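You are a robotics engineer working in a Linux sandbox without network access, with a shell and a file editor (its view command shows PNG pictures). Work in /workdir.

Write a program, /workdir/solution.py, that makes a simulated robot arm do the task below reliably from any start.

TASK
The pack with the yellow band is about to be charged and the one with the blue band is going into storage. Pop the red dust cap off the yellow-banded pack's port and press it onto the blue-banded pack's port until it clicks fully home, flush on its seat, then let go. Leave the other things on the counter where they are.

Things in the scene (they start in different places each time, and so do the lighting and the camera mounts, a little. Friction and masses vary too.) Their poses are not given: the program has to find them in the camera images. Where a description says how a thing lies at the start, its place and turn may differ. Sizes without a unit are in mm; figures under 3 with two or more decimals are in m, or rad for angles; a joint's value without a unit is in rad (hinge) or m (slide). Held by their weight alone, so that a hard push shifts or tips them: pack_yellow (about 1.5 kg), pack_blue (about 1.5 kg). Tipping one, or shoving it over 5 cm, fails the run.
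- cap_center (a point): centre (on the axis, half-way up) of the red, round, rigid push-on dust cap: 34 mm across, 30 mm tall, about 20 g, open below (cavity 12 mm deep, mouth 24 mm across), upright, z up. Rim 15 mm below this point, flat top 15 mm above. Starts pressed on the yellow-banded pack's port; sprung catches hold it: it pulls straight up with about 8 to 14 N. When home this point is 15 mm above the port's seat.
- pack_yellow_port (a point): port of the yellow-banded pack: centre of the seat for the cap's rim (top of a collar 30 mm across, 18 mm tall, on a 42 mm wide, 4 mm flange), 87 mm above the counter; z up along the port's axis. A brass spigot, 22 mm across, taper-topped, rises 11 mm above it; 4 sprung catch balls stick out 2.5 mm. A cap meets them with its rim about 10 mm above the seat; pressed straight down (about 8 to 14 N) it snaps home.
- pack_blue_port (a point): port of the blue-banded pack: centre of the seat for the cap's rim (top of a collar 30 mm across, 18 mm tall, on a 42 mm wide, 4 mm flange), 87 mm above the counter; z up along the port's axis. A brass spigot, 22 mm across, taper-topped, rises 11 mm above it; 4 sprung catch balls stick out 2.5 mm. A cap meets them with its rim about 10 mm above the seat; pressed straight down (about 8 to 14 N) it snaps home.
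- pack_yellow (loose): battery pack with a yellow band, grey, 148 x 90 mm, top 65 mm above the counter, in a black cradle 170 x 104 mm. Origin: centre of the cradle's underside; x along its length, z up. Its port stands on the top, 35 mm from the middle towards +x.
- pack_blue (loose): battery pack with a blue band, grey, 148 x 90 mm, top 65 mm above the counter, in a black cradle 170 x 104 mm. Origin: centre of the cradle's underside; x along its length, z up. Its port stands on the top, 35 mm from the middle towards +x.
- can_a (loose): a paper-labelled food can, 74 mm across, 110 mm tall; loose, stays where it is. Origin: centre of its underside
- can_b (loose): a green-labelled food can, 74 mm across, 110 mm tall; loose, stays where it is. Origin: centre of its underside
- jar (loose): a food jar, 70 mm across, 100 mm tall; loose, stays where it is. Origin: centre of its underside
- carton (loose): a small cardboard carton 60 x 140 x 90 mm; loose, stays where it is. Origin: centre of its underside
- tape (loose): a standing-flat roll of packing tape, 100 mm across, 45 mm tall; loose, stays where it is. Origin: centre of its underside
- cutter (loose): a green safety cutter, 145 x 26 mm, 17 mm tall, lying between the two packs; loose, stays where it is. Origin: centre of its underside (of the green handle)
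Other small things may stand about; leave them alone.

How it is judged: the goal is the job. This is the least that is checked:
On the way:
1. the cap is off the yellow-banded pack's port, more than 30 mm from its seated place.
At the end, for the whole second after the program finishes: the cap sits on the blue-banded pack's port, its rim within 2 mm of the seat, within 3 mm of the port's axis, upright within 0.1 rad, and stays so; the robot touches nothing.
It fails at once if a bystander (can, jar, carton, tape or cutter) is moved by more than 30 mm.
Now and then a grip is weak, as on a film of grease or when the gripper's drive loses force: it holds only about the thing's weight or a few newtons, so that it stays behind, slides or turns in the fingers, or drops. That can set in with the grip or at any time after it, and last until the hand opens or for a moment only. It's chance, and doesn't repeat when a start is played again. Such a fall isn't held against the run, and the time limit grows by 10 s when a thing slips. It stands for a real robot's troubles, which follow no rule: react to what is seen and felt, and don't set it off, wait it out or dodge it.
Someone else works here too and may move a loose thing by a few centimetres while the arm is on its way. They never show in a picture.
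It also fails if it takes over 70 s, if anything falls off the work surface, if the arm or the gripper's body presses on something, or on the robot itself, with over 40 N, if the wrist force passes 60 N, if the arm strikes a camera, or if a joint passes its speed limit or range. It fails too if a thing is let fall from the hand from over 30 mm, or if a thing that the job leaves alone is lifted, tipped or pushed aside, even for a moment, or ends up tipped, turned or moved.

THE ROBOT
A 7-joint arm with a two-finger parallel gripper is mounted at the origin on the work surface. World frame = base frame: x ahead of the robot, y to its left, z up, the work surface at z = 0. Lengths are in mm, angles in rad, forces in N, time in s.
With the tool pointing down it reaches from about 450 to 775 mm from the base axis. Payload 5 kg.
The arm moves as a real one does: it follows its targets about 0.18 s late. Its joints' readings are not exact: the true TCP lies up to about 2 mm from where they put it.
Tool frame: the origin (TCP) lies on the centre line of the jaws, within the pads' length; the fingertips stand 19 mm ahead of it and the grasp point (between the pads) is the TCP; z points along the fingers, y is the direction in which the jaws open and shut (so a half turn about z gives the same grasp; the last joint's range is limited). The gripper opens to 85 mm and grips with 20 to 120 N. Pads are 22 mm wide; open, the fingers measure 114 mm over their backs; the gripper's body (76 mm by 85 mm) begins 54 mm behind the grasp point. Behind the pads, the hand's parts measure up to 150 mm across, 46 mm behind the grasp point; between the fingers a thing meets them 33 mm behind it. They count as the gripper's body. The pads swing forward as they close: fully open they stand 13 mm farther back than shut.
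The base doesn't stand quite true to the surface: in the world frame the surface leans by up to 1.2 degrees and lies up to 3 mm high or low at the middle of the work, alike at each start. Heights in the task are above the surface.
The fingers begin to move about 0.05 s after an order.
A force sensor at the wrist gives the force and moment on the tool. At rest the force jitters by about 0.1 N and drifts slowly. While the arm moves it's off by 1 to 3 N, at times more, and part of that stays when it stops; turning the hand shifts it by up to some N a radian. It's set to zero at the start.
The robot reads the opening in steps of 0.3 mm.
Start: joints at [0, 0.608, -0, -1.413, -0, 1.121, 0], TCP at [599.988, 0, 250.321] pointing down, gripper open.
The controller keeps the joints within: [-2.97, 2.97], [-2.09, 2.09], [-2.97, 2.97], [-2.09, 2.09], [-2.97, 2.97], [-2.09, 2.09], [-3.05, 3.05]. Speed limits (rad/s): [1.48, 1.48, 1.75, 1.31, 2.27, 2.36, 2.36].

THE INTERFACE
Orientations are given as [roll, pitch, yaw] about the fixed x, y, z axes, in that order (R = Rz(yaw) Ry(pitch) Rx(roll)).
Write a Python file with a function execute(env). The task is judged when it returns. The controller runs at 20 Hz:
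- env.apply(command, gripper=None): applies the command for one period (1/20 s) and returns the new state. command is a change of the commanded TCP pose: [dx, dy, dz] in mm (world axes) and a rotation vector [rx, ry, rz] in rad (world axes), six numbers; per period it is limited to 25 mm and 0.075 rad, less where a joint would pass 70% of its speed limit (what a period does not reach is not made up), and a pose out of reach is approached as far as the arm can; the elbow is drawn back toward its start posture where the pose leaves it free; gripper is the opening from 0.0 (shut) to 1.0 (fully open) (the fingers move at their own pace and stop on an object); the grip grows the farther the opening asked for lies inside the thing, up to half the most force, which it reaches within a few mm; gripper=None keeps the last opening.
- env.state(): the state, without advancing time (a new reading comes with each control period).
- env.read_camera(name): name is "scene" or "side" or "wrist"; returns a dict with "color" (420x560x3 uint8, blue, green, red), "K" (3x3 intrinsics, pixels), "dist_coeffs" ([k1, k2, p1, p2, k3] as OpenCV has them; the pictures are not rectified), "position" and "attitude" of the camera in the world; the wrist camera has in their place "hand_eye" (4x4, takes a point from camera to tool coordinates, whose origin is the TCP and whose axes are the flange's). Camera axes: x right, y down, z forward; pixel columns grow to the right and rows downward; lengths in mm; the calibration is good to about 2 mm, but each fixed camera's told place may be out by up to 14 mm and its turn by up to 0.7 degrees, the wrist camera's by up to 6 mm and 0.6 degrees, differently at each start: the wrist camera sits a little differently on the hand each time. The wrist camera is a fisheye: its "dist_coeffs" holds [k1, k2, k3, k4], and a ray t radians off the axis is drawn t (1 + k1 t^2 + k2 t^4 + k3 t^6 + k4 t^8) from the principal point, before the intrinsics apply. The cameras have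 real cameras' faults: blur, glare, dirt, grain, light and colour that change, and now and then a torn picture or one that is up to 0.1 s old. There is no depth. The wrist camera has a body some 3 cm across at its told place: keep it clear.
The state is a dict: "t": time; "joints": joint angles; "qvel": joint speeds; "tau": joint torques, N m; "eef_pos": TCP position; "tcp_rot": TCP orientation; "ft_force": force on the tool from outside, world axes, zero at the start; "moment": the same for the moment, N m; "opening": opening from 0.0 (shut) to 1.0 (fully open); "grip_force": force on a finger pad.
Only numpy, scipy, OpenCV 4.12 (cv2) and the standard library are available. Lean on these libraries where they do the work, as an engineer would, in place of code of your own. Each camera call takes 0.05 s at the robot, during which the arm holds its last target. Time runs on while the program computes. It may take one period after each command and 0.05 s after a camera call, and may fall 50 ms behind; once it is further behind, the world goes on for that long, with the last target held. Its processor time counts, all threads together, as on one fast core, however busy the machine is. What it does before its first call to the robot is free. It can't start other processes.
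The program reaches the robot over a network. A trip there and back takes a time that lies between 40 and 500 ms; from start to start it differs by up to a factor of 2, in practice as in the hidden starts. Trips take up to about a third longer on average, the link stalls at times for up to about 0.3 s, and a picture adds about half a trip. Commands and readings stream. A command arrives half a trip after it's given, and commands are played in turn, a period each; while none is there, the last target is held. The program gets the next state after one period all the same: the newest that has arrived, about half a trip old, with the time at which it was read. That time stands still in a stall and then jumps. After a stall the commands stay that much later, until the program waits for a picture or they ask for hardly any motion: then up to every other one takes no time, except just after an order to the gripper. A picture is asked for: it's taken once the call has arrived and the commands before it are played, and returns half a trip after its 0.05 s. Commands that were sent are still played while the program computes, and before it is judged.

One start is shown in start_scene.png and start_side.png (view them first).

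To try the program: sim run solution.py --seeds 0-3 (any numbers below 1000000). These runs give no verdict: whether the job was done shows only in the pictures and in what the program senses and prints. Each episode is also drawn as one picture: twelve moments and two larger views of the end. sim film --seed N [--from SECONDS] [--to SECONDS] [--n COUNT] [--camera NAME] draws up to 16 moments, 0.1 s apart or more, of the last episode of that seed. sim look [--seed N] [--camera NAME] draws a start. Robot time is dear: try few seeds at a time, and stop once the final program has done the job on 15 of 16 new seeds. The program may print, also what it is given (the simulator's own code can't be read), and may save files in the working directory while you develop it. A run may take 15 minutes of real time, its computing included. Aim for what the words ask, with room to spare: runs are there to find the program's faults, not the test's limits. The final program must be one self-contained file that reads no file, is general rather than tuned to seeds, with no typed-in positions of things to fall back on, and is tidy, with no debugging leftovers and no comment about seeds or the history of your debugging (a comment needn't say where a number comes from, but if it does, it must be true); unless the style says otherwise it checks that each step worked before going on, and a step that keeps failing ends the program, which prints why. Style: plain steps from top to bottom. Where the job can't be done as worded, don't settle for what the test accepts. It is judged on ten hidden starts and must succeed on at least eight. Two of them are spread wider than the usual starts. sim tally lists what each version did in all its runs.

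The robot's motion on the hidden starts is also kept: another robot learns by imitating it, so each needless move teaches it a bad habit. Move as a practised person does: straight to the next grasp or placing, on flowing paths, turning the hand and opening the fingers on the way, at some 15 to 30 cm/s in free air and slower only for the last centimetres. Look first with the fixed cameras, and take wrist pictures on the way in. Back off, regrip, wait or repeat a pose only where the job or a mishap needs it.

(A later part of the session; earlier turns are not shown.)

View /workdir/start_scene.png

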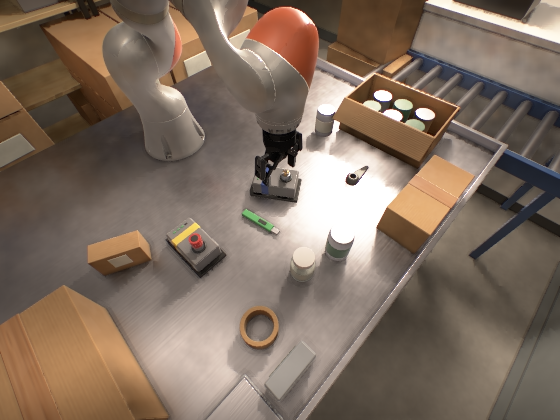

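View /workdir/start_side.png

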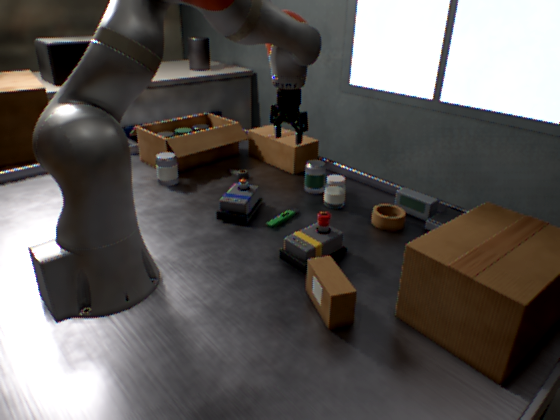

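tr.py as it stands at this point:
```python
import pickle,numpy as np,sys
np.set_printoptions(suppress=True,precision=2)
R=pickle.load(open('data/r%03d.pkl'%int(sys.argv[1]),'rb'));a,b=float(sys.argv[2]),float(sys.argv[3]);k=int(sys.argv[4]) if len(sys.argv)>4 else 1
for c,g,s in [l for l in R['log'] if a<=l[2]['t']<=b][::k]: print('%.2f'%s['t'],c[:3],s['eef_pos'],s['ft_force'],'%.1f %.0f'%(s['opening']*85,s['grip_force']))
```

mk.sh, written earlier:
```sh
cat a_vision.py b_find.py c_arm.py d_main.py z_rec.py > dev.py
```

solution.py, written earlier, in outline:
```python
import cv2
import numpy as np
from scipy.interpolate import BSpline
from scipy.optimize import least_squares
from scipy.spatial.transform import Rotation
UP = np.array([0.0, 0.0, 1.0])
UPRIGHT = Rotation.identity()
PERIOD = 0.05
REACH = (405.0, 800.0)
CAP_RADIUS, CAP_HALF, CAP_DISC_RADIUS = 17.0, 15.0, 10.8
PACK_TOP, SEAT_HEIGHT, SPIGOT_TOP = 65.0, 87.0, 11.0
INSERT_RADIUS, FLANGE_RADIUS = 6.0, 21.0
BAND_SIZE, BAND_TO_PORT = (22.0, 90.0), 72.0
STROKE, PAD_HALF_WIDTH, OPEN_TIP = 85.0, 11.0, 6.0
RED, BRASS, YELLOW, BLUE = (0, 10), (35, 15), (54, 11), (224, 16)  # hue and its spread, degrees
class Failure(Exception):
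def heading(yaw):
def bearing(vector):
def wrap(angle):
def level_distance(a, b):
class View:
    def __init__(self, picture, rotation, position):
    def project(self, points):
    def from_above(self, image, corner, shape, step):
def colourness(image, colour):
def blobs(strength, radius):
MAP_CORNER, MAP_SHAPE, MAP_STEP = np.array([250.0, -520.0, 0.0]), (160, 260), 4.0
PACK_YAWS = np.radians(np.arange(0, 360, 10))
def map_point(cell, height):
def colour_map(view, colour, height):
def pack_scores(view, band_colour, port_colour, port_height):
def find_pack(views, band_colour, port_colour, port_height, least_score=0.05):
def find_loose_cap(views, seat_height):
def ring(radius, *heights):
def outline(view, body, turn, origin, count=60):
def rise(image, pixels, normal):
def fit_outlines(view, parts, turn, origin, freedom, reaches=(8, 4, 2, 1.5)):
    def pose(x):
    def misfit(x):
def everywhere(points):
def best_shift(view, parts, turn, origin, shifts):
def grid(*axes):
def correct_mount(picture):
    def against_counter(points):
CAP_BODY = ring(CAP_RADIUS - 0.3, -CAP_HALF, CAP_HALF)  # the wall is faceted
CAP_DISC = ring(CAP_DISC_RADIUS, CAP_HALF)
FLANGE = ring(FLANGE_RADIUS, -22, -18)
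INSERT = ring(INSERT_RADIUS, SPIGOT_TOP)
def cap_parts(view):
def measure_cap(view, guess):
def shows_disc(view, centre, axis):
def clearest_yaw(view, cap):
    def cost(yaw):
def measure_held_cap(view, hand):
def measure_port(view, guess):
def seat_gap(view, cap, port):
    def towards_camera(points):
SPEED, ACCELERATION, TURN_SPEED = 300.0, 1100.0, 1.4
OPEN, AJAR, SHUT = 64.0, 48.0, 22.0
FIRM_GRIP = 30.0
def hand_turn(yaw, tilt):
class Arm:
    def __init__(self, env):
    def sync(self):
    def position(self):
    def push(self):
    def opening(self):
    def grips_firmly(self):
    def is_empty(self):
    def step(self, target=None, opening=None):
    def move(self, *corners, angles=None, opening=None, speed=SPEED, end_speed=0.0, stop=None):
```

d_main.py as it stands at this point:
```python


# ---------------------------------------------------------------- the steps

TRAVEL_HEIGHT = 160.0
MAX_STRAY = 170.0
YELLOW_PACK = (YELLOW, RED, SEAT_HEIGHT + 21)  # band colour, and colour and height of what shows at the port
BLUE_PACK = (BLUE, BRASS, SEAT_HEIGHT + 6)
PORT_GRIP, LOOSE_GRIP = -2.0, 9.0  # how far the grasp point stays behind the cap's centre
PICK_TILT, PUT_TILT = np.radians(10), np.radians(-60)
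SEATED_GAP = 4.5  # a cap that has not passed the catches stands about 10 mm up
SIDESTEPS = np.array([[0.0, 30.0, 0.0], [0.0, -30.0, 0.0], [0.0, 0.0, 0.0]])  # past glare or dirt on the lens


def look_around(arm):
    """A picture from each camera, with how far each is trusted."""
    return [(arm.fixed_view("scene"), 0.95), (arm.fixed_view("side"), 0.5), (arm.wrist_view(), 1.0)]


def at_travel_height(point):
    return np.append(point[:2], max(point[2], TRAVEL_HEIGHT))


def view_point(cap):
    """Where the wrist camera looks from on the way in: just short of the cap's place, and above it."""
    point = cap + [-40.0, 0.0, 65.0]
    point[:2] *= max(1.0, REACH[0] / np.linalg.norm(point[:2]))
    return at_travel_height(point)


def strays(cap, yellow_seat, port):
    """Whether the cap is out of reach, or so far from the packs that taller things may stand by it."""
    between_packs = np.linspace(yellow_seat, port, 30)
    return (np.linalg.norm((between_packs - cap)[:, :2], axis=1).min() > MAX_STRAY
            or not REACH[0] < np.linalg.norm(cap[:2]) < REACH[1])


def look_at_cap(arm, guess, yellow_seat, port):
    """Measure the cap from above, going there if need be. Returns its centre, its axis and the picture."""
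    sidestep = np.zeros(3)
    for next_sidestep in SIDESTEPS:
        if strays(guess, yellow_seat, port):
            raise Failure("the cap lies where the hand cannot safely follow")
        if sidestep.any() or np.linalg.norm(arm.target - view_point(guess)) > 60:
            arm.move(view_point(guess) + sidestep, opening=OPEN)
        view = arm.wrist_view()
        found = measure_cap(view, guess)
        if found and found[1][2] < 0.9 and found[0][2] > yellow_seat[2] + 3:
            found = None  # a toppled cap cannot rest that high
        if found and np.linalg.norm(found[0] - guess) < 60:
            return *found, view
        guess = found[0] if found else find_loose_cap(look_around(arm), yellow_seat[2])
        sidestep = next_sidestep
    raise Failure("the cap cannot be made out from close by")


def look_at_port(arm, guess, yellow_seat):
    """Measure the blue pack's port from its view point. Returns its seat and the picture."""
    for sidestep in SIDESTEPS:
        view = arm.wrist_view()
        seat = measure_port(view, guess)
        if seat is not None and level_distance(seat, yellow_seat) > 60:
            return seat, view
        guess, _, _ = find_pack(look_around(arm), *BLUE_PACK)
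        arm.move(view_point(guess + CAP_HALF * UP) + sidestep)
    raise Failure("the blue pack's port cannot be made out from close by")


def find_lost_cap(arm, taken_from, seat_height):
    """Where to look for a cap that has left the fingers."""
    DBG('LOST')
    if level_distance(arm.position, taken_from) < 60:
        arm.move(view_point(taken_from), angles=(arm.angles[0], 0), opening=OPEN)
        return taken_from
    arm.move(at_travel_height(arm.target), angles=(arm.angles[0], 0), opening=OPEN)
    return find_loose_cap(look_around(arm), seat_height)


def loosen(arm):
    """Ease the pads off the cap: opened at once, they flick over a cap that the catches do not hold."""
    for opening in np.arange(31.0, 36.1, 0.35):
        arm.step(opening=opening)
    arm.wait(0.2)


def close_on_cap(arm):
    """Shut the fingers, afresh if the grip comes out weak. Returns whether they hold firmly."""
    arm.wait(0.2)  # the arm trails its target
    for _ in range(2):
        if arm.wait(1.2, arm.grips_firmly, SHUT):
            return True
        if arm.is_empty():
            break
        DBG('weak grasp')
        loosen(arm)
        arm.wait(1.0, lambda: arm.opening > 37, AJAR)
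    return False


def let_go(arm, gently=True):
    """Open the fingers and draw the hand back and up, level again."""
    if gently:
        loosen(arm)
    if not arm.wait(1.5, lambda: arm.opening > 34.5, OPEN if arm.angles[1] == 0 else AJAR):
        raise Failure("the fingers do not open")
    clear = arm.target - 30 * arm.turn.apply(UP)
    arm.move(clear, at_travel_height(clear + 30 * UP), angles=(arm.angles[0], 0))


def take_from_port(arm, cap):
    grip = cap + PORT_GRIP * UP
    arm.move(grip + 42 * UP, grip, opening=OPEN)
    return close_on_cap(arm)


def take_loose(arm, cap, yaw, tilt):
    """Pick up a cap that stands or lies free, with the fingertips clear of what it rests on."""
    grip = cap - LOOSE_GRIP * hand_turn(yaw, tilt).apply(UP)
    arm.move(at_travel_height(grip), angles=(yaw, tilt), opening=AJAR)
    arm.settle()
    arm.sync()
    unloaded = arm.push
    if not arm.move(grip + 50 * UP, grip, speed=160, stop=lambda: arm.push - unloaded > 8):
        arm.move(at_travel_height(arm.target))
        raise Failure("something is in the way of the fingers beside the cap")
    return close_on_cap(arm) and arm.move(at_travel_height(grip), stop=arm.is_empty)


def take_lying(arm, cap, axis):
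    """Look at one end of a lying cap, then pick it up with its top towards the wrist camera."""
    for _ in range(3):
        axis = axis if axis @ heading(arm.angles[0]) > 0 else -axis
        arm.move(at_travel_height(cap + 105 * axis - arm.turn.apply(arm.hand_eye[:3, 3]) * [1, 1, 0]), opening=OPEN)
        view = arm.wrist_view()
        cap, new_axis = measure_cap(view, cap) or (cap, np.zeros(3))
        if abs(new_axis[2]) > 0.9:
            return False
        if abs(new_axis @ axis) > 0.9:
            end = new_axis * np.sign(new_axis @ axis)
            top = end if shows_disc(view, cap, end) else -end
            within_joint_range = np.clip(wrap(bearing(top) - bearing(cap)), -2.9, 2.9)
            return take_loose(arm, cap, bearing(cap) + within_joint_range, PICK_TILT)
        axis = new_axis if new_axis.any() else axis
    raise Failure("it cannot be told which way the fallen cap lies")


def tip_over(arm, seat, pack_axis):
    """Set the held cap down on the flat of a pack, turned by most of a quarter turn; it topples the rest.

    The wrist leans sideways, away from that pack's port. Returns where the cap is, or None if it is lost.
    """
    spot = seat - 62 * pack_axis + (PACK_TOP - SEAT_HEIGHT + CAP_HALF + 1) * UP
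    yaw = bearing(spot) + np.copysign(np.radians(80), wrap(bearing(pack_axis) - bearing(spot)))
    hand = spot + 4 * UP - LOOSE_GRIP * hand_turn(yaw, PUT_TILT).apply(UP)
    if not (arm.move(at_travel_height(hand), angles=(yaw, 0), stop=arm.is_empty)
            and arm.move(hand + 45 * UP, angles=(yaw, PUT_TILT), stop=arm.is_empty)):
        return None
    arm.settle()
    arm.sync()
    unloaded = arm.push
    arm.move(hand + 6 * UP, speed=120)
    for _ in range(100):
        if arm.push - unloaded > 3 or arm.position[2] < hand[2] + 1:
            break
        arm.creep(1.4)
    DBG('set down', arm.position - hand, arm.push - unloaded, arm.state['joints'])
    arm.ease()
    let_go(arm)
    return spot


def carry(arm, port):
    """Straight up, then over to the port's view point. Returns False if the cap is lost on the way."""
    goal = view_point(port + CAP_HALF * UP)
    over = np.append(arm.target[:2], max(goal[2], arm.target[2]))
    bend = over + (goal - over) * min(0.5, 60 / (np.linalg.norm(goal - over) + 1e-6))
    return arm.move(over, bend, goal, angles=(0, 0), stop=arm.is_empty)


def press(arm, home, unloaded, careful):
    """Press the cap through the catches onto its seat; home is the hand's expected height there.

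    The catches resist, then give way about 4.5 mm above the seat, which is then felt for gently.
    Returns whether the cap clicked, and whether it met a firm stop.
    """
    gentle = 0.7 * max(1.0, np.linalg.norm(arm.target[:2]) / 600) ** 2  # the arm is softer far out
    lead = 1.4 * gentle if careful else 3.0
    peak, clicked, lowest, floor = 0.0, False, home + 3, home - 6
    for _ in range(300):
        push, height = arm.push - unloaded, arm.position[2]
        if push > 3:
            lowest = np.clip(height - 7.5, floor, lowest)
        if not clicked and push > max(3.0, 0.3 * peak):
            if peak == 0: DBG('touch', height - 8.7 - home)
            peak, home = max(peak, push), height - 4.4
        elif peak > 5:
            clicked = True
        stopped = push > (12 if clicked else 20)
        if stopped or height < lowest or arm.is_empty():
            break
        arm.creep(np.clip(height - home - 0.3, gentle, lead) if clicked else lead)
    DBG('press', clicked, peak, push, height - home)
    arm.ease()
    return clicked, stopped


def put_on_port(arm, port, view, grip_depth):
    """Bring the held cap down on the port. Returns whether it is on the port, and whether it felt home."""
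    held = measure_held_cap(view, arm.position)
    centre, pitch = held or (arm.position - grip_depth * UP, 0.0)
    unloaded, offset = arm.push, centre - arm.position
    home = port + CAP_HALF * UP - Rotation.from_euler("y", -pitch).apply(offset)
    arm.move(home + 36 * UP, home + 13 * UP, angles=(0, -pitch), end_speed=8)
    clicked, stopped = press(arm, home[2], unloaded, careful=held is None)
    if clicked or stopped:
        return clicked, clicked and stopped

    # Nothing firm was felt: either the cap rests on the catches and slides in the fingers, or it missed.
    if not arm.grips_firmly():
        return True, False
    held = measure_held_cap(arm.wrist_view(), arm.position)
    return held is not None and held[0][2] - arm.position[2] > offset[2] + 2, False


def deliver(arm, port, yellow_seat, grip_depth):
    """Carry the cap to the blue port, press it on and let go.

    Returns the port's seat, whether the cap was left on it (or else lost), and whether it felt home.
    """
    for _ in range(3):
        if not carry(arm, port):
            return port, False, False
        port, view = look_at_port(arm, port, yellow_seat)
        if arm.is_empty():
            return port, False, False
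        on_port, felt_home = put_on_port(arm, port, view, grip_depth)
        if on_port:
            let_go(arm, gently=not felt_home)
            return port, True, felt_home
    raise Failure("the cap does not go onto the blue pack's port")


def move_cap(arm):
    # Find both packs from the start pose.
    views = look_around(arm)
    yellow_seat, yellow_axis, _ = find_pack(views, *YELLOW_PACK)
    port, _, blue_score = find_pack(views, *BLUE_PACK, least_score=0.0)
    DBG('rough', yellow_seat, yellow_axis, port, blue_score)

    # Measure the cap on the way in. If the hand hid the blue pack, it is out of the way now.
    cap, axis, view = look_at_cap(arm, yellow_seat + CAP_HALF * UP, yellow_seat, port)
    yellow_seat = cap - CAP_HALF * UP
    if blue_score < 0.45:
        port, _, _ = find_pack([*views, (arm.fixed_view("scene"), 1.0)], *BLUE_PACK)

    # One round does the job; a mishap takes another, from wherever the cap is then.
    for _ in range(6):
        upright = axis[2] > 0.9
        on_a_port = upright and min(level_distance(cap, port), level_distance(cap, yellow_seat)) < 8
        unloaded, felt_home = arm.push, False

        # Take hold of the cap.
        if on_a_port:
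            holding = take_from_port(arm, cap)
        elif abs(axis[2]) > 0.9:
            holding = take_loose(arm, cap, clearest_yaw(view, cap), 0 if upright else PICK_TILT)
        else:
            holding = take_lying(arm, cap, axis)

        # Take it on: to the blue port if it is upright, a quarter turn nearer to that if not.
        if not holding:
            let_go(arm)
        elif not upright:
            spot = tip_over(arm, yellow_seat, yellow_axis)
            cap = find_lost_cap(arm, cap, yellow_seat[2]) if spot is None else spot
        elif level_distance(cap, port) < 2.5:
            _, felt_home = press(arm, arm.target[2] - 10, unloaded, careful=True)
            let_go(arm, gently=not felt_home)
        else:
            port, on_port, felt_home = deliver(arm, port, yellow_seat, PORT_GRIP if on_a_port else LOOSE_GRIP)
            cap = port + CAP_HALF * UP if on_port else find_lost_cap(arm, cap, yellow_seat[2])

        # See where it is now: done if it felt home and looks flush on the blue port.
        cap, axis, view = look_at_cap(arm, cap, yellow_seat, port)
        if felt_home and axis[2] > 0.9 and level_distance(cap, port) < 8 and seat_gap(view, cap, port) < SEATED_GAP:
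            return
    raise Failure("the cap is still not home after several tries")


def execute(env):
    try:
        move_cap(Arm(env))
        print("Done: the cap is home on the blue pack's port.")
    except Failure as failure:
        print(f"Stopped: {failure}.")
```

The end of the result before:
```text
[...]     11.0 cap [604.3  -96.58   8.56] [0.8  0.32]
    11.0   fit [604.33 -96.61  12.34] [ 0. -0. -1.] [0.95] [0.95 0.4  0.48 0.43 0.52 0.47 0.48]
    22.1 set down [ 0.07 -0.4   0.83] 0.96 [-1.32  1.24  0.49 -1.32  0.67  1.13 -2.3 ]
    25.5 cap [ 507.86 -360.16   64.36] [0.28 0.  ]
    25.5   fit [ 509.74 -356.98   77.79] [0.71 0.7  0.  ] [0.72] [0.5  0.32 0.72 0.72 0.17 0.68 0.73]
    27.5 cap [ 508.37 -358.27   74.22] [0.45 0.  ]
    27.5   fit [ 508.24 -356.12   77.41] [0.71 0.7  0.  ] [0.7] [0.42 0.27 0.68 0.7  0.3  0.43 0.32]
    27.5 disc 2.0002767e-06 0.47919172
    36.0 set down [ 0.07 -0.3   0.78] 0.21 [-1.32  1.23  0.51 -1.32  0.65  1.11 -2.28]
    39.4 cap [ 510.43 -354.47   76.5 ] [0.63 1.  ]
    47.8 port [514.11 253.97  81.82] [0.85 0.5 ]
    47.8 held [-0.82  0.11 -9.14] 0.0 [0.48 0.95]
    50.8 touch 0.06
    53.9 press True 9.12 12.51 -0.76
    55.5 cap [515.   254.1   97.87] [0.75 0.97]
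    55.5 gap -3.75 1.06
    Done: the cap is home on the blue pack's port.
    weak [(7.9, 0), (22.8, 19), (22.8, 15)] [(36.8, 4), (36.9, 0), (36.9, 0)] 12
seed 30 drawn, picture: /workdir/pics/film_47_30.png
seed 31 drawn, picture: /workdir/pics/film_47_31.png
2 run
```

```bash
cd /workdir; python3 tr.py 945 15 17 3; python3 - <<'E'
import pickle,cv2,numpy as np
R=pickle.load(open('data/r945.pkl','rb'));W=[p['color'] for n,p,s in R['pics'] if n=='wrist']
f=cv2.imread('pics/film_47_30.png')[675:]
cv2.imwrite('v.png',np.vstack([cv2.resize(np.hstack(W[-2:]),(1200,450)),f]))
E
```

View /workdir/v.png

```text
15.04 [ 0.03 -0.06 -3.57] [603.02 -70.9  159.98] [ 0.33  0.46 -0.03] 47.9 0
15.24 [ 0.05 -0.09 -5.79] [603.19 -71.16 159.98] [ 0.53  0.09 -0.1 ] 47.9 0
15.38 [ 0.06 -0.1  -7.23] [603.27 -71.23 158.78] [-0.25  0.12  0.06] 47.9 0
15.52 [ 0.06 -0.1  -7.88] [603.38 -71.36 153.04] [-1.01  0.04  0.28] 47.9 0
15.68 [ 0.05 -0.08 -7.75] [603.56 -71.6  139.17] [-0.37  0.79  1.27] 47.9 0
15.83 [ 0.03 -0.05 -6.83] [603.78 -71.91 119.22] [-0.22  0.77  0.35] 47.9 0
15.98 [ 0.01 -0.02 -5.14] [603.99 -72.22  97.06] [-0.82 -0.45 -0.71] 47.9 0
16.13 [ 0.   -0.   -2.66] [604.13 -72.49  74.03] [-0.62  0.55 -0.41] 47.9 0
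16.29 [0. 0. 0.] [604.19 -72.68  51.34] [-0.44  0.11  0.56] 47.9 0
16.43 [0. 0. 0.] [604.19 -72.76  35.61] [-0.61  0.21  0.64] 47.9 0
16.58 [0. 0. 0.] [604.07 -72.76  23.1 ] [-0.79  0.39 -1.1 ] 47.9 0
```

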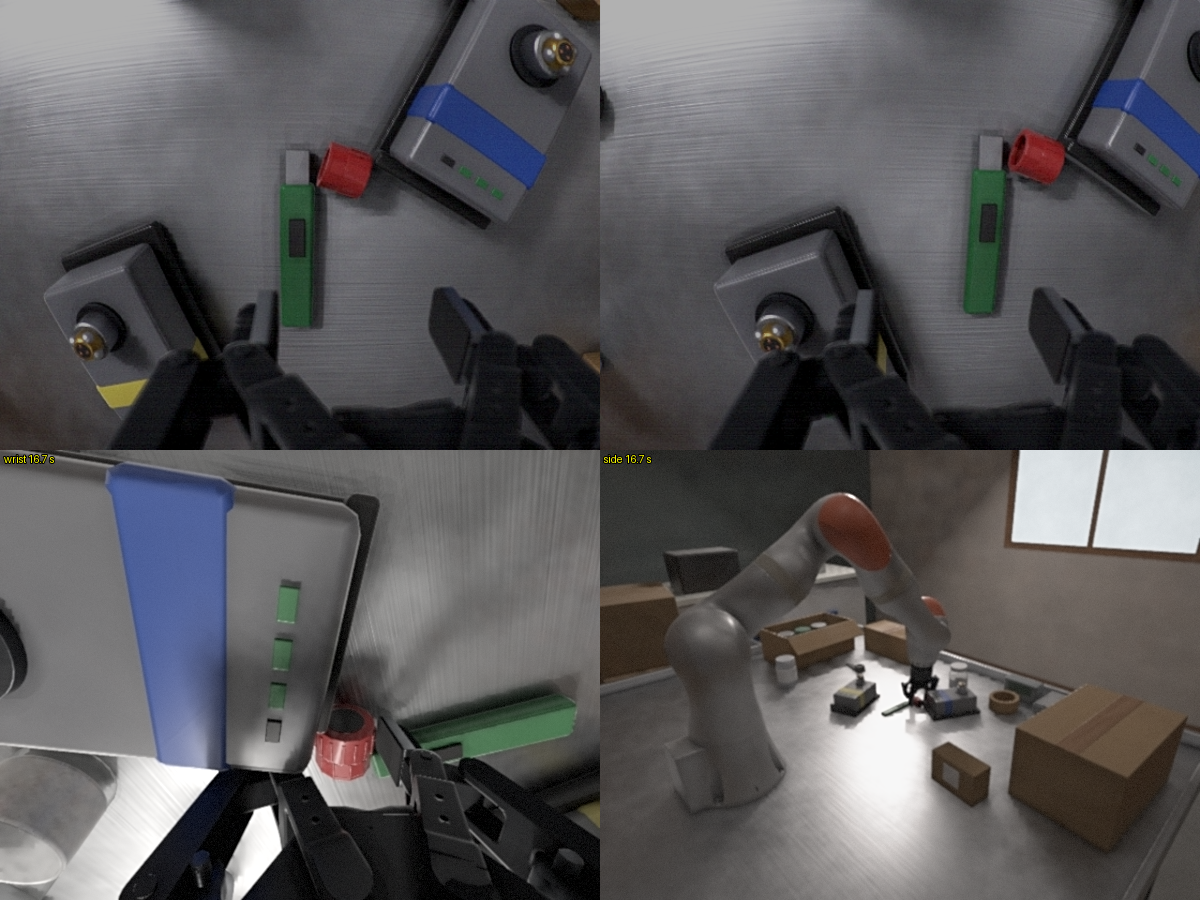

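```bash
cd /workdir; sed -i 's/bearing(cap) + within_joint_range, PICK_TILT)/bearing(cap) + within_joint_range, 0)/; s/^PICK_TILT, PUT_TILT = .*/PICK_TILT, PUT_TILT = np.radians(10), np.radians(-60)  # the first adds to the turn of an upside-down cap/' d_main.py; sh mk.sh; cat dev.py z_drop.py > devdrop.py; sim run devdrop.py --seeds 30,32 | grep -v -e mount -e rough
```

```text
seed 30: ran (44.43 s, 0.89 s of it while the program computed)
  peaks (forces smoothed over 0.04 s; joint_speed as a share of its limit): {'wrist_N': 33.55, 'joint_speed': 0.6}
  printed:
    data/r2915.pkl
    3.2 cap [498.65 107.97  97.31] [0.95 1.  ]
    7.1 LOST
    8.1 loose [606.   -56.    11.31] 0.57
    10.2 cap [596.1  -65.92  -0.33] [0.37 0.  ]
    10.2   fit [596.93 -64.82  11.17] [-0.09  1.    0.  ] [0.82] [0.55 0.82 0.82 0.78 0.77 0.82 0.88]
    12.2 cap [599.07 -70.44  24.31] [0.5 0. ]
    12.2   fit [599.06 -64.73  12.55] [-0.16  0.99  0.  ] [0.72] [0.47 0.42 0.43 0.6  0.72 0.7  0.42]
    12.2 disc 0.03578085 0.47008234
    25.8 set down [0.12 0.03 1.47] 3.11 [-0.91  1.13  0.64 -1.81  0.51  0.89 -2.41]
    29.2 cap [457.96  53.21  74.33] [0.78 1.  ]
    35.2 port [ 694.88 -186.85   82.05] [0.92 0.83]
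    35.2 held [-1.74 -0.14 -8.4 ] 0.0 [0.55 0.93]
    37.5 touch 3.27
    40.4 press True 9.23 13.13 -0.64
    42.5 cap [ 695.29 -186.41   96.46] [0.83 1.  ]
    42.5 gap -1.81 -0.59
    Done: the cap is home on the blue pack's port.
    weak [(6.4, 6), (6.5, 2), (6.5, 2)] [(37.0, 8), (37.1, 2), (37.1, 1)] 11
seed 32: ran (50.04 s, 0.85 s of it while the program computed)
  peaks (forces smoothed over 0.04 s; joint_speed as a share of its limit): {'wrist_N': 22.85, 'joint_speed': 0.54}
  printed:
    data/r4601.pkl
    3.5 cap [ 681.63 -224.03   96.94] [0.9 1. ]
    7.9 LOST
    9.2 loose [ 630.   -140.     10.94] 0.32
    12.1 cap [ 656.72 -130.56    7.47] [0.42 0.  ]
    12.1   fit [ 656.21 -131.35   10.98] [-0.61  0.79  0.  ] [0.97] [0.47 0.62 0.6  0.72 0.97 0.85 0.87]
    14.2 cap [ 656.46 -126.96    4.58] [0.58 0.  ]
    14.2   fit [ 658.1  -129.47   10.91] [-0.61  0.79  0.  ] [0.93] [0.58 0.47 0.63 0.5  0.93 0.93 0.92]
    14.2 disc 0.4304151 0.52567285
    27.4 set down [ 0.13 -0.11  1.75] 4.08 [-0.99  1.26  0.47 -1.19  0.65  1.15 -2.21]
    31.0 cap [ 615.12 -231.71   74.28] [0.77 1.  ]
    39.1 port [486.26 228.9   82.5 ] [0.93 0.67]
    39.1 held [ 0.86 -0.28 -8.33] 0.0 [0.62 0.95]
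    42.6 touch -0.77
    46.3 press True 8.88 12.64 -0.92
    48.0 cap [486.56 229.37  96.58] [0.93 1.  ]
    48.0 gap -1.49 -0.92
    Done: the cap is home on the blue pack's port.
    weak [(5.5, 6), (28.3, 17), (28.4, 9)] [(28.4, 4), (28.5, 0), (28.5, 0)] 6
seed 30 drawn, picture: /workdir/pics/film_49_30.png
seed 32 drawn, picture: /workdir/pics/film_49_32.png
2 run
```

```bash
cd /workdir; cat a_vision.py b_find.py c_arm.py d_main.py | grep -v "DBG(" > solution.py; awk 'length>120' solution.py; python3 -c "import solution"; sim run solution.py --seeds 1000-1015 > final.log; grep -v -e printed -e drawn final.log | sed 's/(forces smoothed.*limit)//'; python3 - <<'E'
import re,cv2,numpy as np
f=re.findall(r'picture: (\S+)',open('final.log').read())
im=[cv2.imread(p)[675:,:600][150:400,200:480] for p in f]
im=[cv2.resize((255*(i/255.)**.7).astype(np.uint8),None,fx=1.6,fy=1.6) for i in im]
cv2.imwrite('v.png',np.vstack([np.hstack(im[i*4:i*4+4]) for i in range(4)]))
E
```

View /workdir/v.png

```text
seed 1000: ran (18.87 s, 0.38 s of it while the program computed)
  peaks : {'wrist_N': 18.05, 'joint_speed': 0.35}; upsets: ['pack_blue was moved 30 mm at 7.9 s']
    Done: the cap is home on the blue pack's port.
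seed 1001: ran (18.65 s, 0.47 s of it while the program computed)
  peaks : {'wrist_N': 19.17, 'joint_speed': 0.37}; upsets: ['pack_blue was moved 31 mm at 7.9 s']
    Done: the cap is home on the blue pack's port.
seed 1002: ran (16.12 s, 0.49 s of it while the program computed)
  peaks : {'wrist_N': 16.35, 'joint_speed': 0.33}
    Done: the cap is home on the blue pack's port.
seed 1003: ran (20.7 s, 0.48 s of it while the program computed)
  peaks : {'wrist_N': 19.49, 'joint_speed': 0.34}; upsets: ['pack_blue was moved 34 mm at 10.7 s']
    Done: the cap is home on the blue pack's port.
seed 1004: ran (16.79 s, 0.44 s of it while the program computed)
  peaks : {'wrist_N': 18.67, 'joint_speed': 0.33}; upsets: ['pack_blue was moved 32 mm at 7.0 s']
    Done: the cap is home on the blue pack's port.
seed 1005: ran (22.84 s, 0.52 s of it while the program computed)
  peaks : {'wrist_N': 17.4, 'joint_speed': 0.35}
    Done: the cap is home on the blue pack's port.
seed 1006: ran (16.96 s, 0.47 s of it while the program computed)
  peaks : {'wrist_N': 22.81, 'joint_speed': 0.51}; upsets: ['pack_blue was moved 27 mm at 7.0 s']
    Done: the cap is home on the blue pack's port.
seed 1007: ran (14.8 s, 0.51 s of it while the program computed)
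  peaks : {'wrist_N': 19.0, 'joint_speed': 0.31}; upsets: ['pack_blue was moved 19 mm at 5.8 s']
    Done: the cap is home on the blue pack's port.
seed 1008: ran (16.81 s, 0.47 s of it while the program computed)
  peaks : {'wrist_N': 18.56, 'joint_speed': 0.33}; upsets: ['pack_blue was moved 19 mm at 7.3 s']
    Done: the cap is home on the blue pack's port.
seed 1009: ran (14.22 s, 0.46 s of it while the program computed)
  peaks : {'wrist_N': 21.95, 'joint_speed': 0.33}; upsets: ['pack_blue was moved 32 mm at 5.6 s']
    Done: the cap is home on the blue pack's port.
seed 1010: ran (15.46 s, 0.47 s of it while the program computed)
  peaks : {'wrist_N': 22.3, 'joint_speed': 0.45}
    Done: the cap is home on the blue pack's port.
seed 1011: ran (18.86 s, 0.53 s of it while the program computed)
  peaks : {'wrist_N': 18.94, 'joint_speed': 0.32}; upsets: ['pack_blue was moved 32 mm at 8.5 s']
    Done: the cap is home on the blue pack's port.
seed 1012: ran (16.41 s, 0.46 s of it while the program computed)
  peaks : {'wrist_N': 18.67, 'joint_speed': 0.33}
    Done: the cap is home on the blue pack's port.
seed 1013: ran (17.53 s, 0.45 s of it while the program computed)
  peaks : {'wrist_N': 18.63, 'joint_speed': 0.36}; upsets: ['pack_blue was moved 30 mm at 7.2 s']
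    Done: the cap is home on the blue pack's port.
seed 1014: ran (15.48 s, 0.42 s of it while the program computed)
  peaks : {'wrist_N': 24.81, 'joint_speed': 0.41}
    Done: the cap is home on the blue pack's port.
seed 1015: ran (17.0 s, 0.47 s of it while the program computed)
  peaks : {'wrist_N': 19.95, 'joint_speed': 0.45}; upsets: ['pack_blue was moved 29 mm at 7.5 s']
    Done: the cap is home on the blue pack's port.
16 run
```

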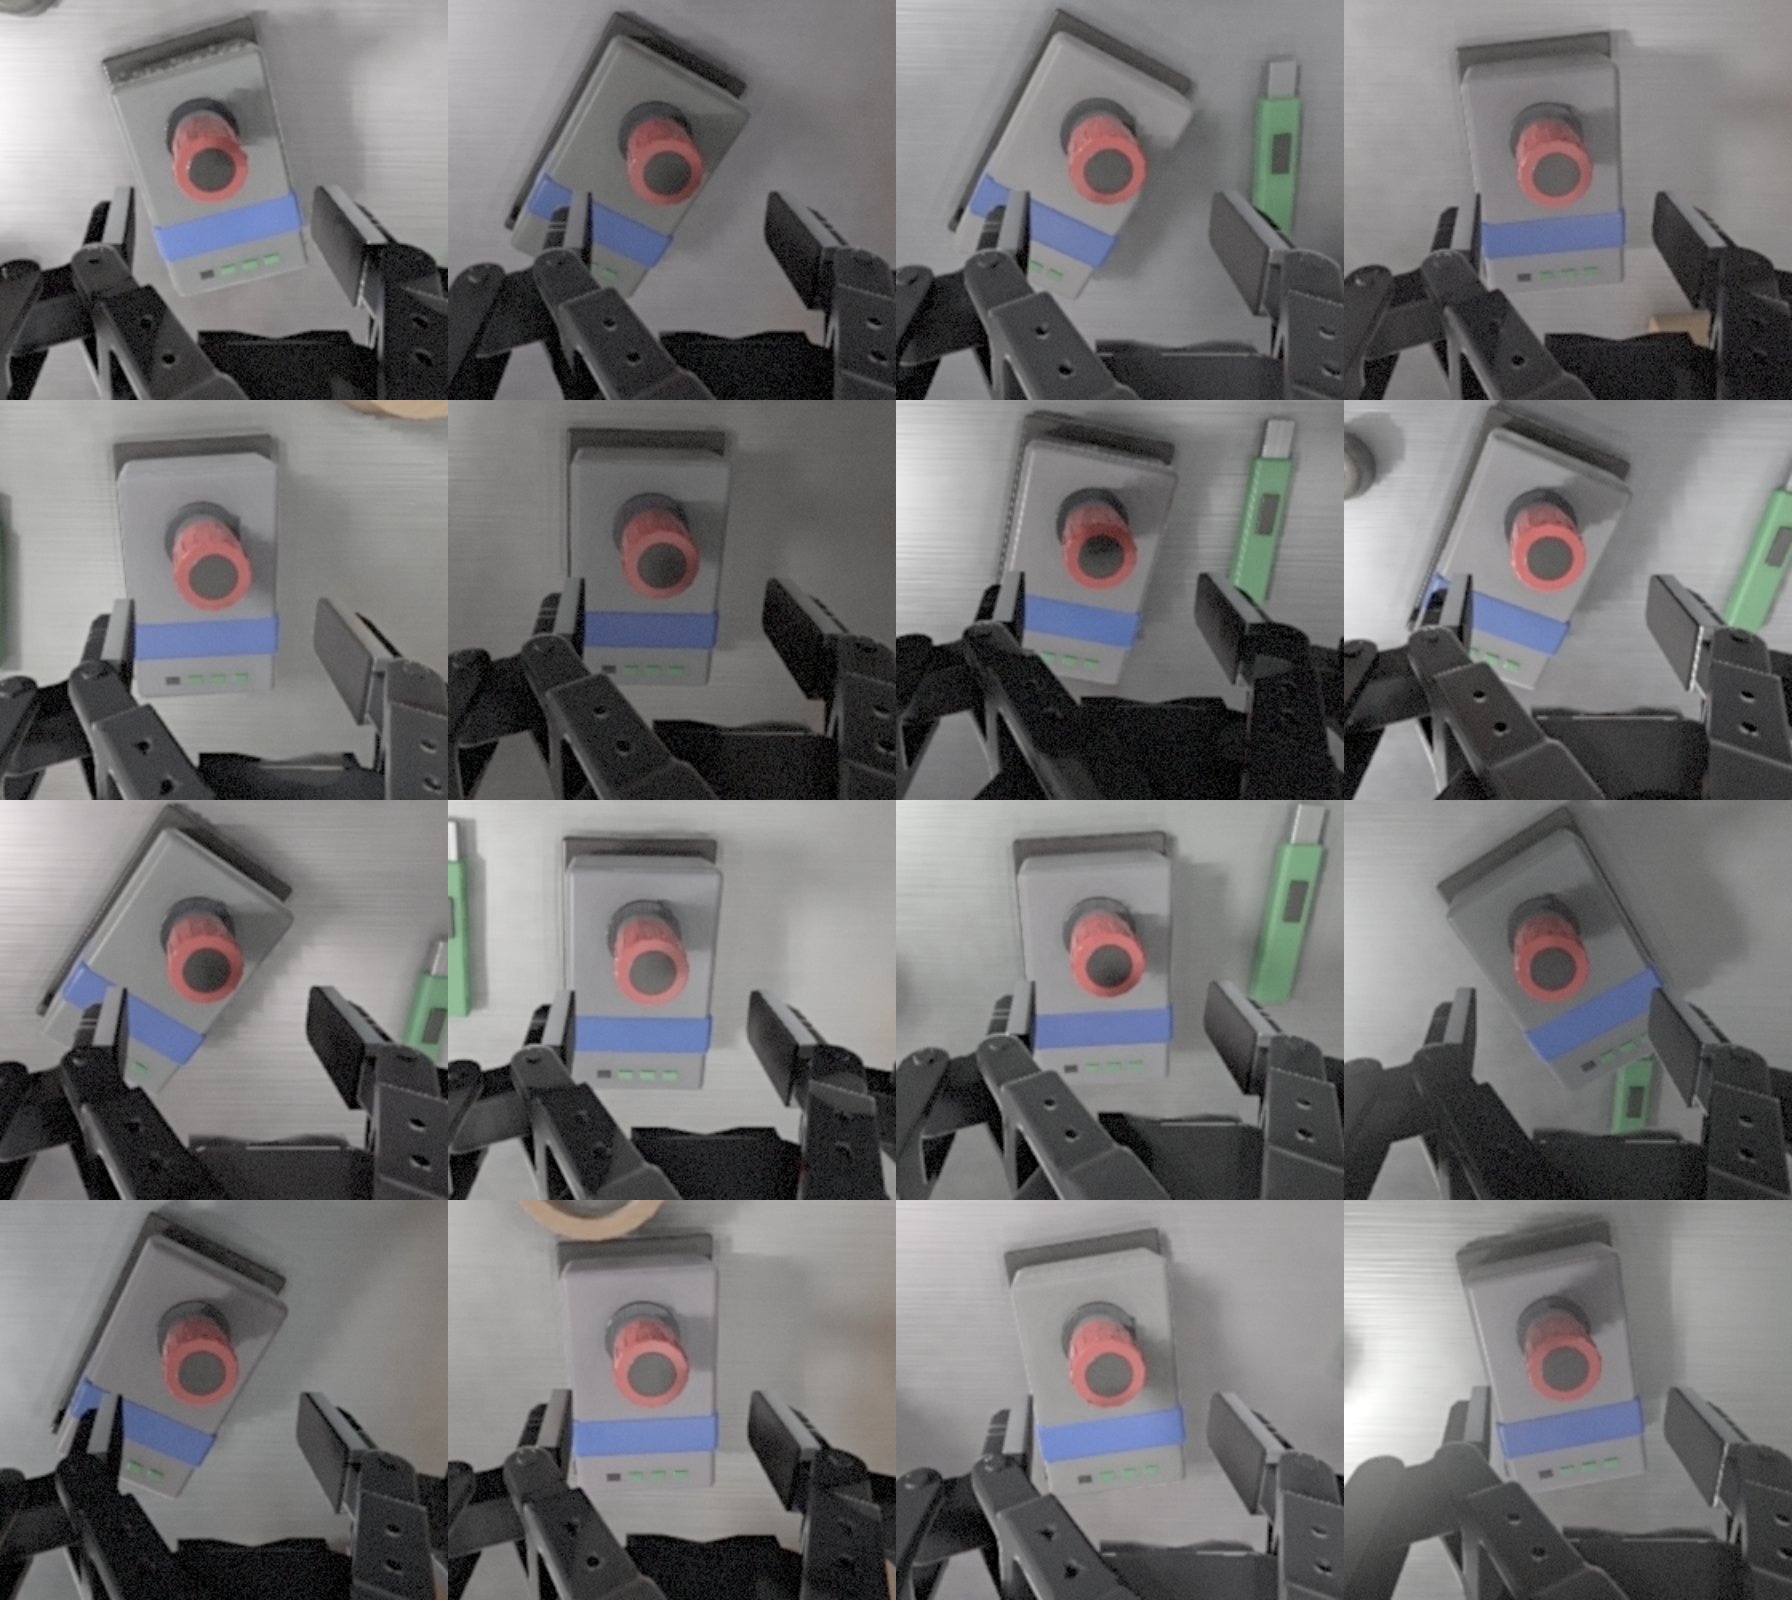

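```bash
cd /workdir; sim tally; sim film --seed 1003 --from 3.5 --to 11 --n 16 --camera wrist; sim film --seed 1005 --from 4 --to 22 --n 16 --camera wrist; grep -n -i -E "seed|dbg|debug|pickle|open\(" solution.py; python3 - <<'E'
import cv2,numpy as np,glob
a=[cv2.imread(glob.glob('pics/part_*_%d.png'%s)[0]) for s in (1003,1005)]
cv2.imwrite('v.png',np.hstack(a))
E
```

View /workdir/v.png

```text
versions 1-6: 12 runs
version 7, dev.py: 10 runs, on seeds 8-17; peak wrist force 21 N, highest fall 0 mm, largest shift of a thing to be left alone 0 mm
version 8, devdrop.py: 3 runs, on seeds 18-20; peak wrist force 15 N, highest fall 115 mm, largest shift of a thing to be left alone 6 mm
version 9, devdrop.py: 2 runs, on seeds 18-19; peak wrist force 41 N, highest fall 128 mm, largest shift of a thing to be left alone 0 mm
version 10, devdrop.py: 4 runs, on seeds 18-21; peak wrist force 60 N, highest fall 128 mm, largest shift of a thing to be left alone 6 mm
version 11, devslip.py: 2 runs, on seeds 22-23; peak wrist force 15 N, highest fall 1 mm, largest shift of a thing to be left alone 0 mm
version 12, devdrop.py: 4 runs, on seeds 24-27; peak wrist force 28 N, highest fall 128 mm, largest shift of a thing to be left alone 12 mm
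version 13, devperch.py: 2 runs, on seeds 25,28; peak wrist force 44 N, highest fall 82 mm, largest shift of a thing to be left alone 0 mm
version 14, dev.py: 4 runs, on seeds 116,126,130,156; peak wrist force 20 N, highest fall 0 mm, largest shift of a thing to be left alone 0 mm
version 15, devslip.py: 2 runs, on seeds 16,29; peak wrist force 17 N, highest fall 1 mm, largest shift of a thing to be left alone 0 mm
version 16, devdrop.py: 2 runs, on seeds 30-31; peak wrist force 37 N, highest fall 110 mm, largest shift of a thing to be left alone 5 mm
version 17, devdrop.py: 2 runs, on seeds 30,32; peak wrist force 34 N, highest fall 115 mm, largest shift of a thing to be left alone 53 mm
version 18, solution.py as it stands: 16 runs, on seeds 1000-1015; peak wrist force 25 N, highest fall 0 mm, largest shift of a thing to be left alone 0 mm
picture: /workdir/pics/part_4_1003.png
picture: /workdir/pics/part_5_1005.png
```

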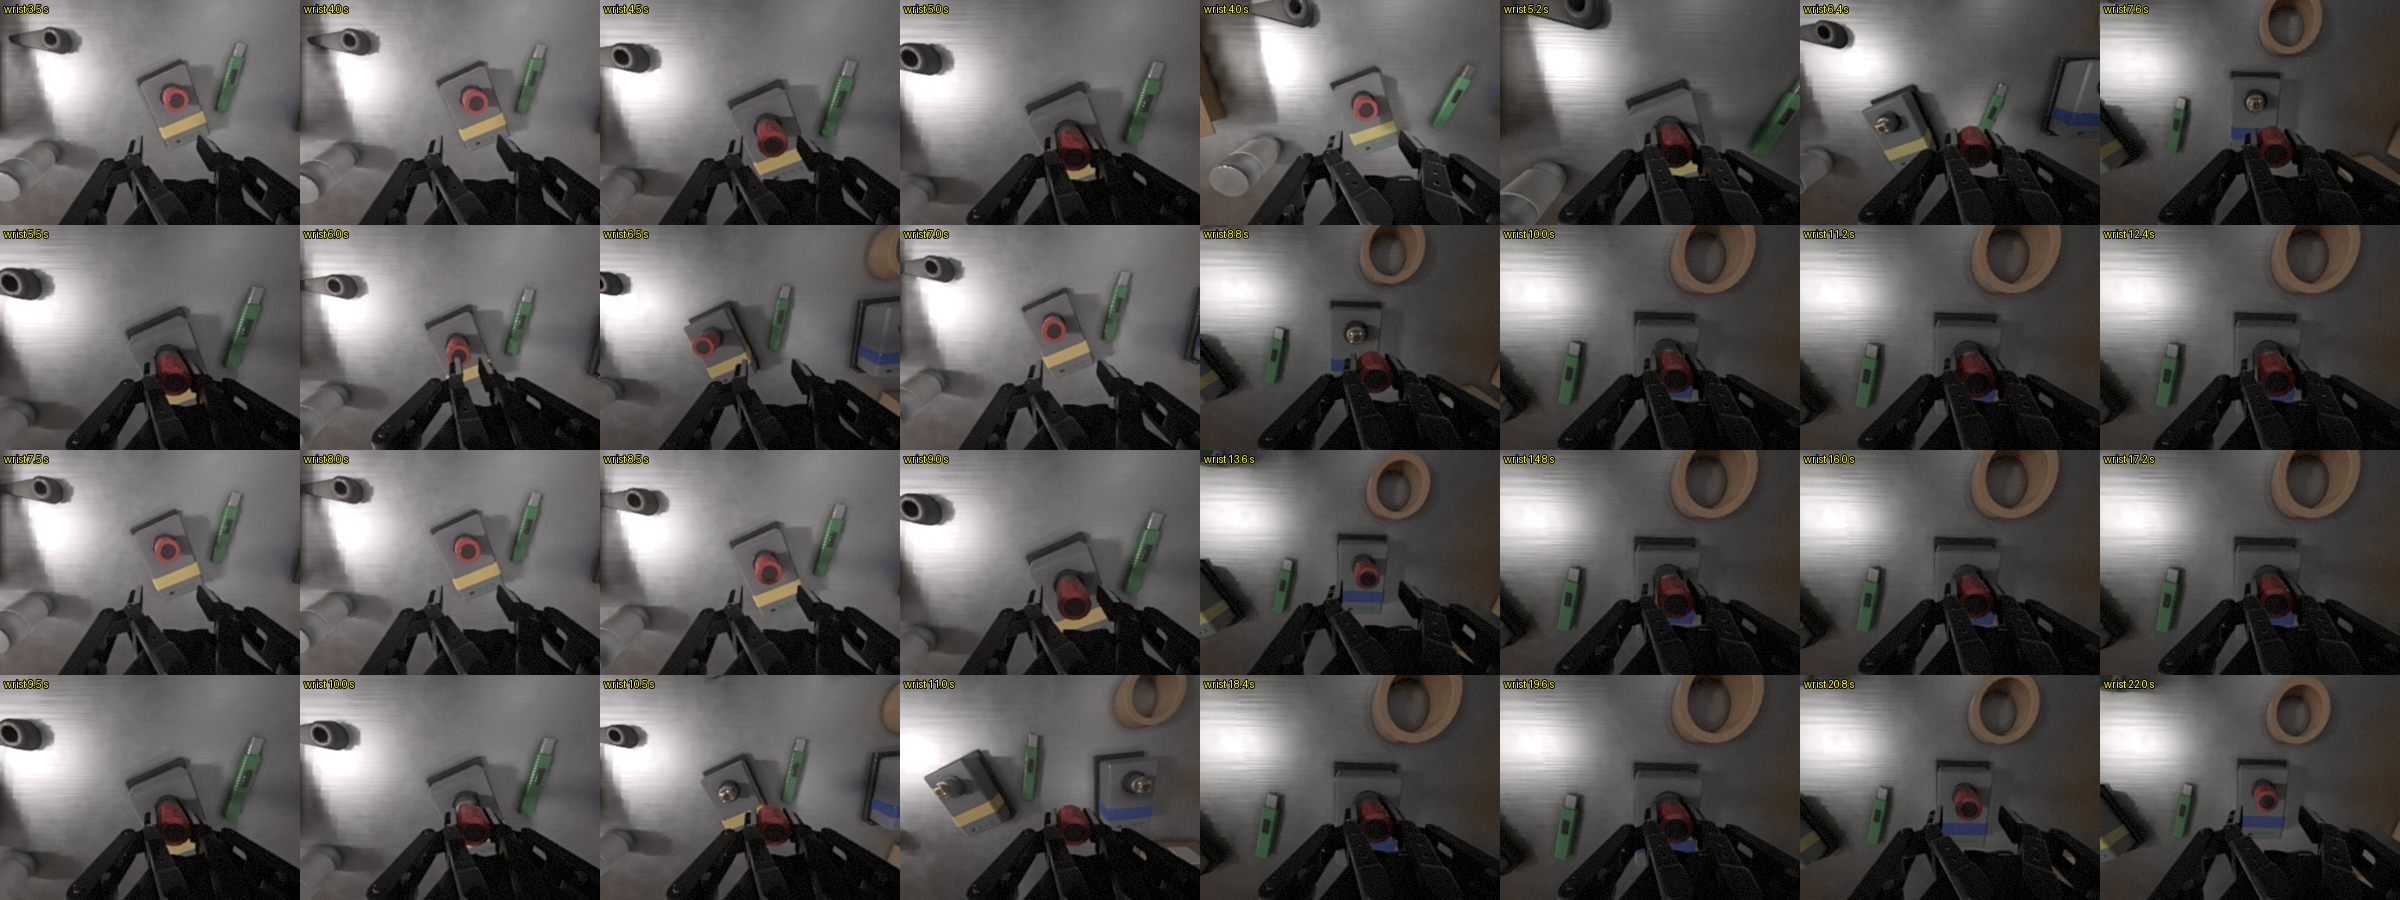

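```bash
cd /workdir; python3 - <<'E'
import pickle,cv2,numpy as np
r=[]
for k in (2915,4601):
    P=pickle.load(open('data/r%d.pkl'%k,'rb'))['pics'];S=[p['color'] for n,p,s in P if n=='scene']
    r.append(np.hstack([cv2.resize(x[130:330,140:390],None,fx=2.4,fy=2.4) for x in (S[0],S[-1])]))
cv2.imwrite('v.png',np.vstack(r))
E
sim film --seed 30 --from 6 --to 22 --n 16 --camera wrist; cp $(ls -t pics/part_*_30.png | head -1) v2.png
```

View /workdir/v.png

View /workdir/v2.png

```text
picture: /workdir/pics/part_6_30.png
```

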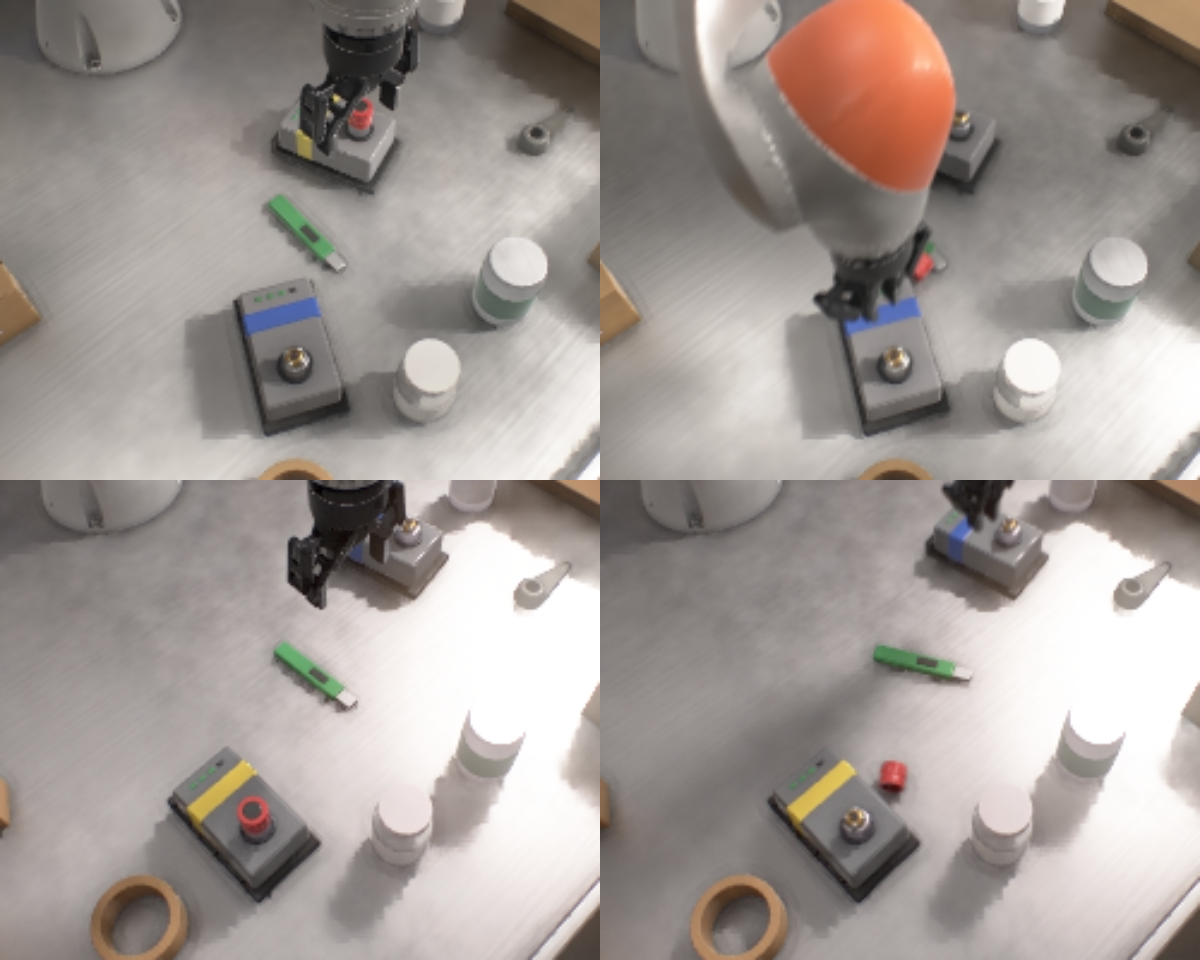

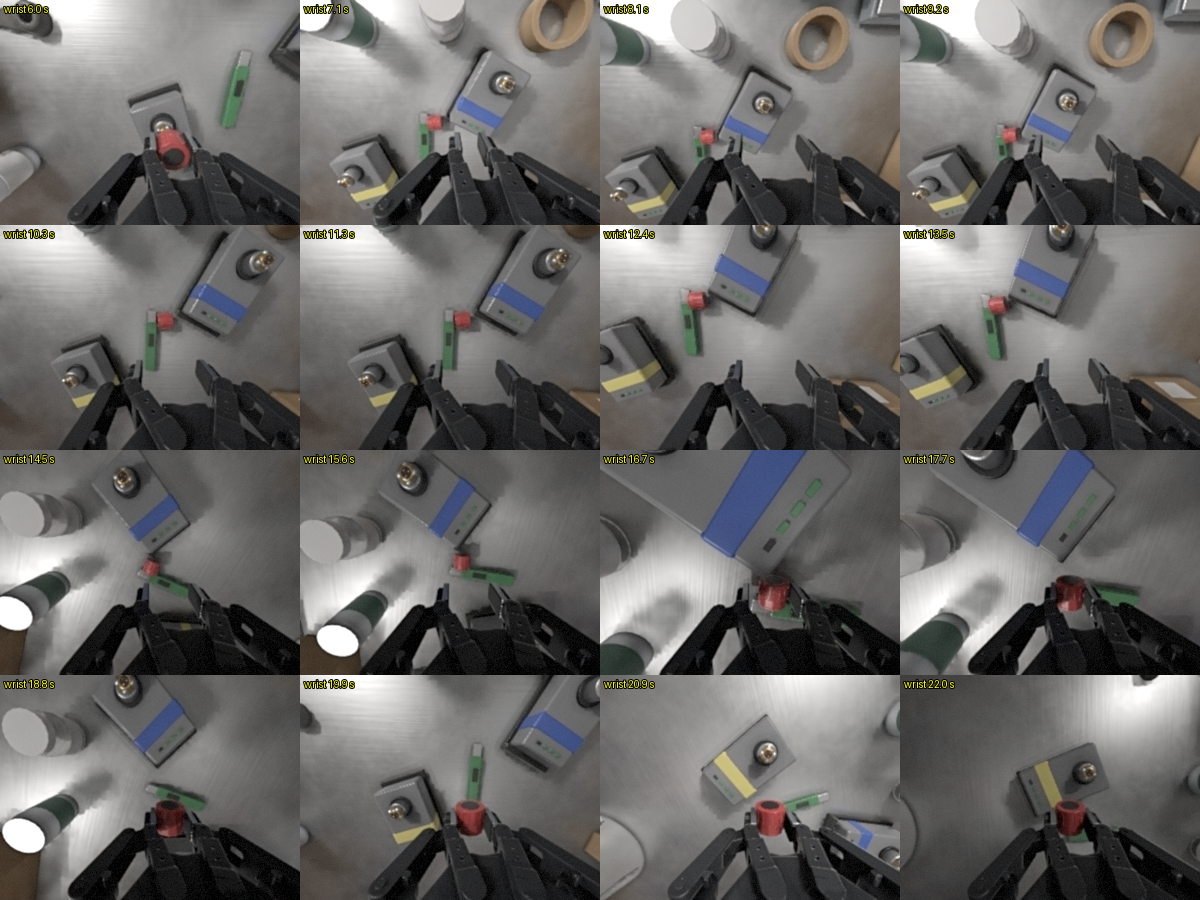

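```bash
cd /workdir; mkdir -p dev; for f in *; do case $f in solution.py|start_*.png|pics|dev) ;; *) mv $f dev/;; esac; done; ls; sim tally | tail -1
```

```text
dev
pics
solution.py
start_scene.png
start_side.png
version 18, solution.py as it stands: 16 runs, on seeds 1000-1015; peak wrist force 25 N, highest fall 0 mm, largest shift of a thing to be left alone 0 mm
```

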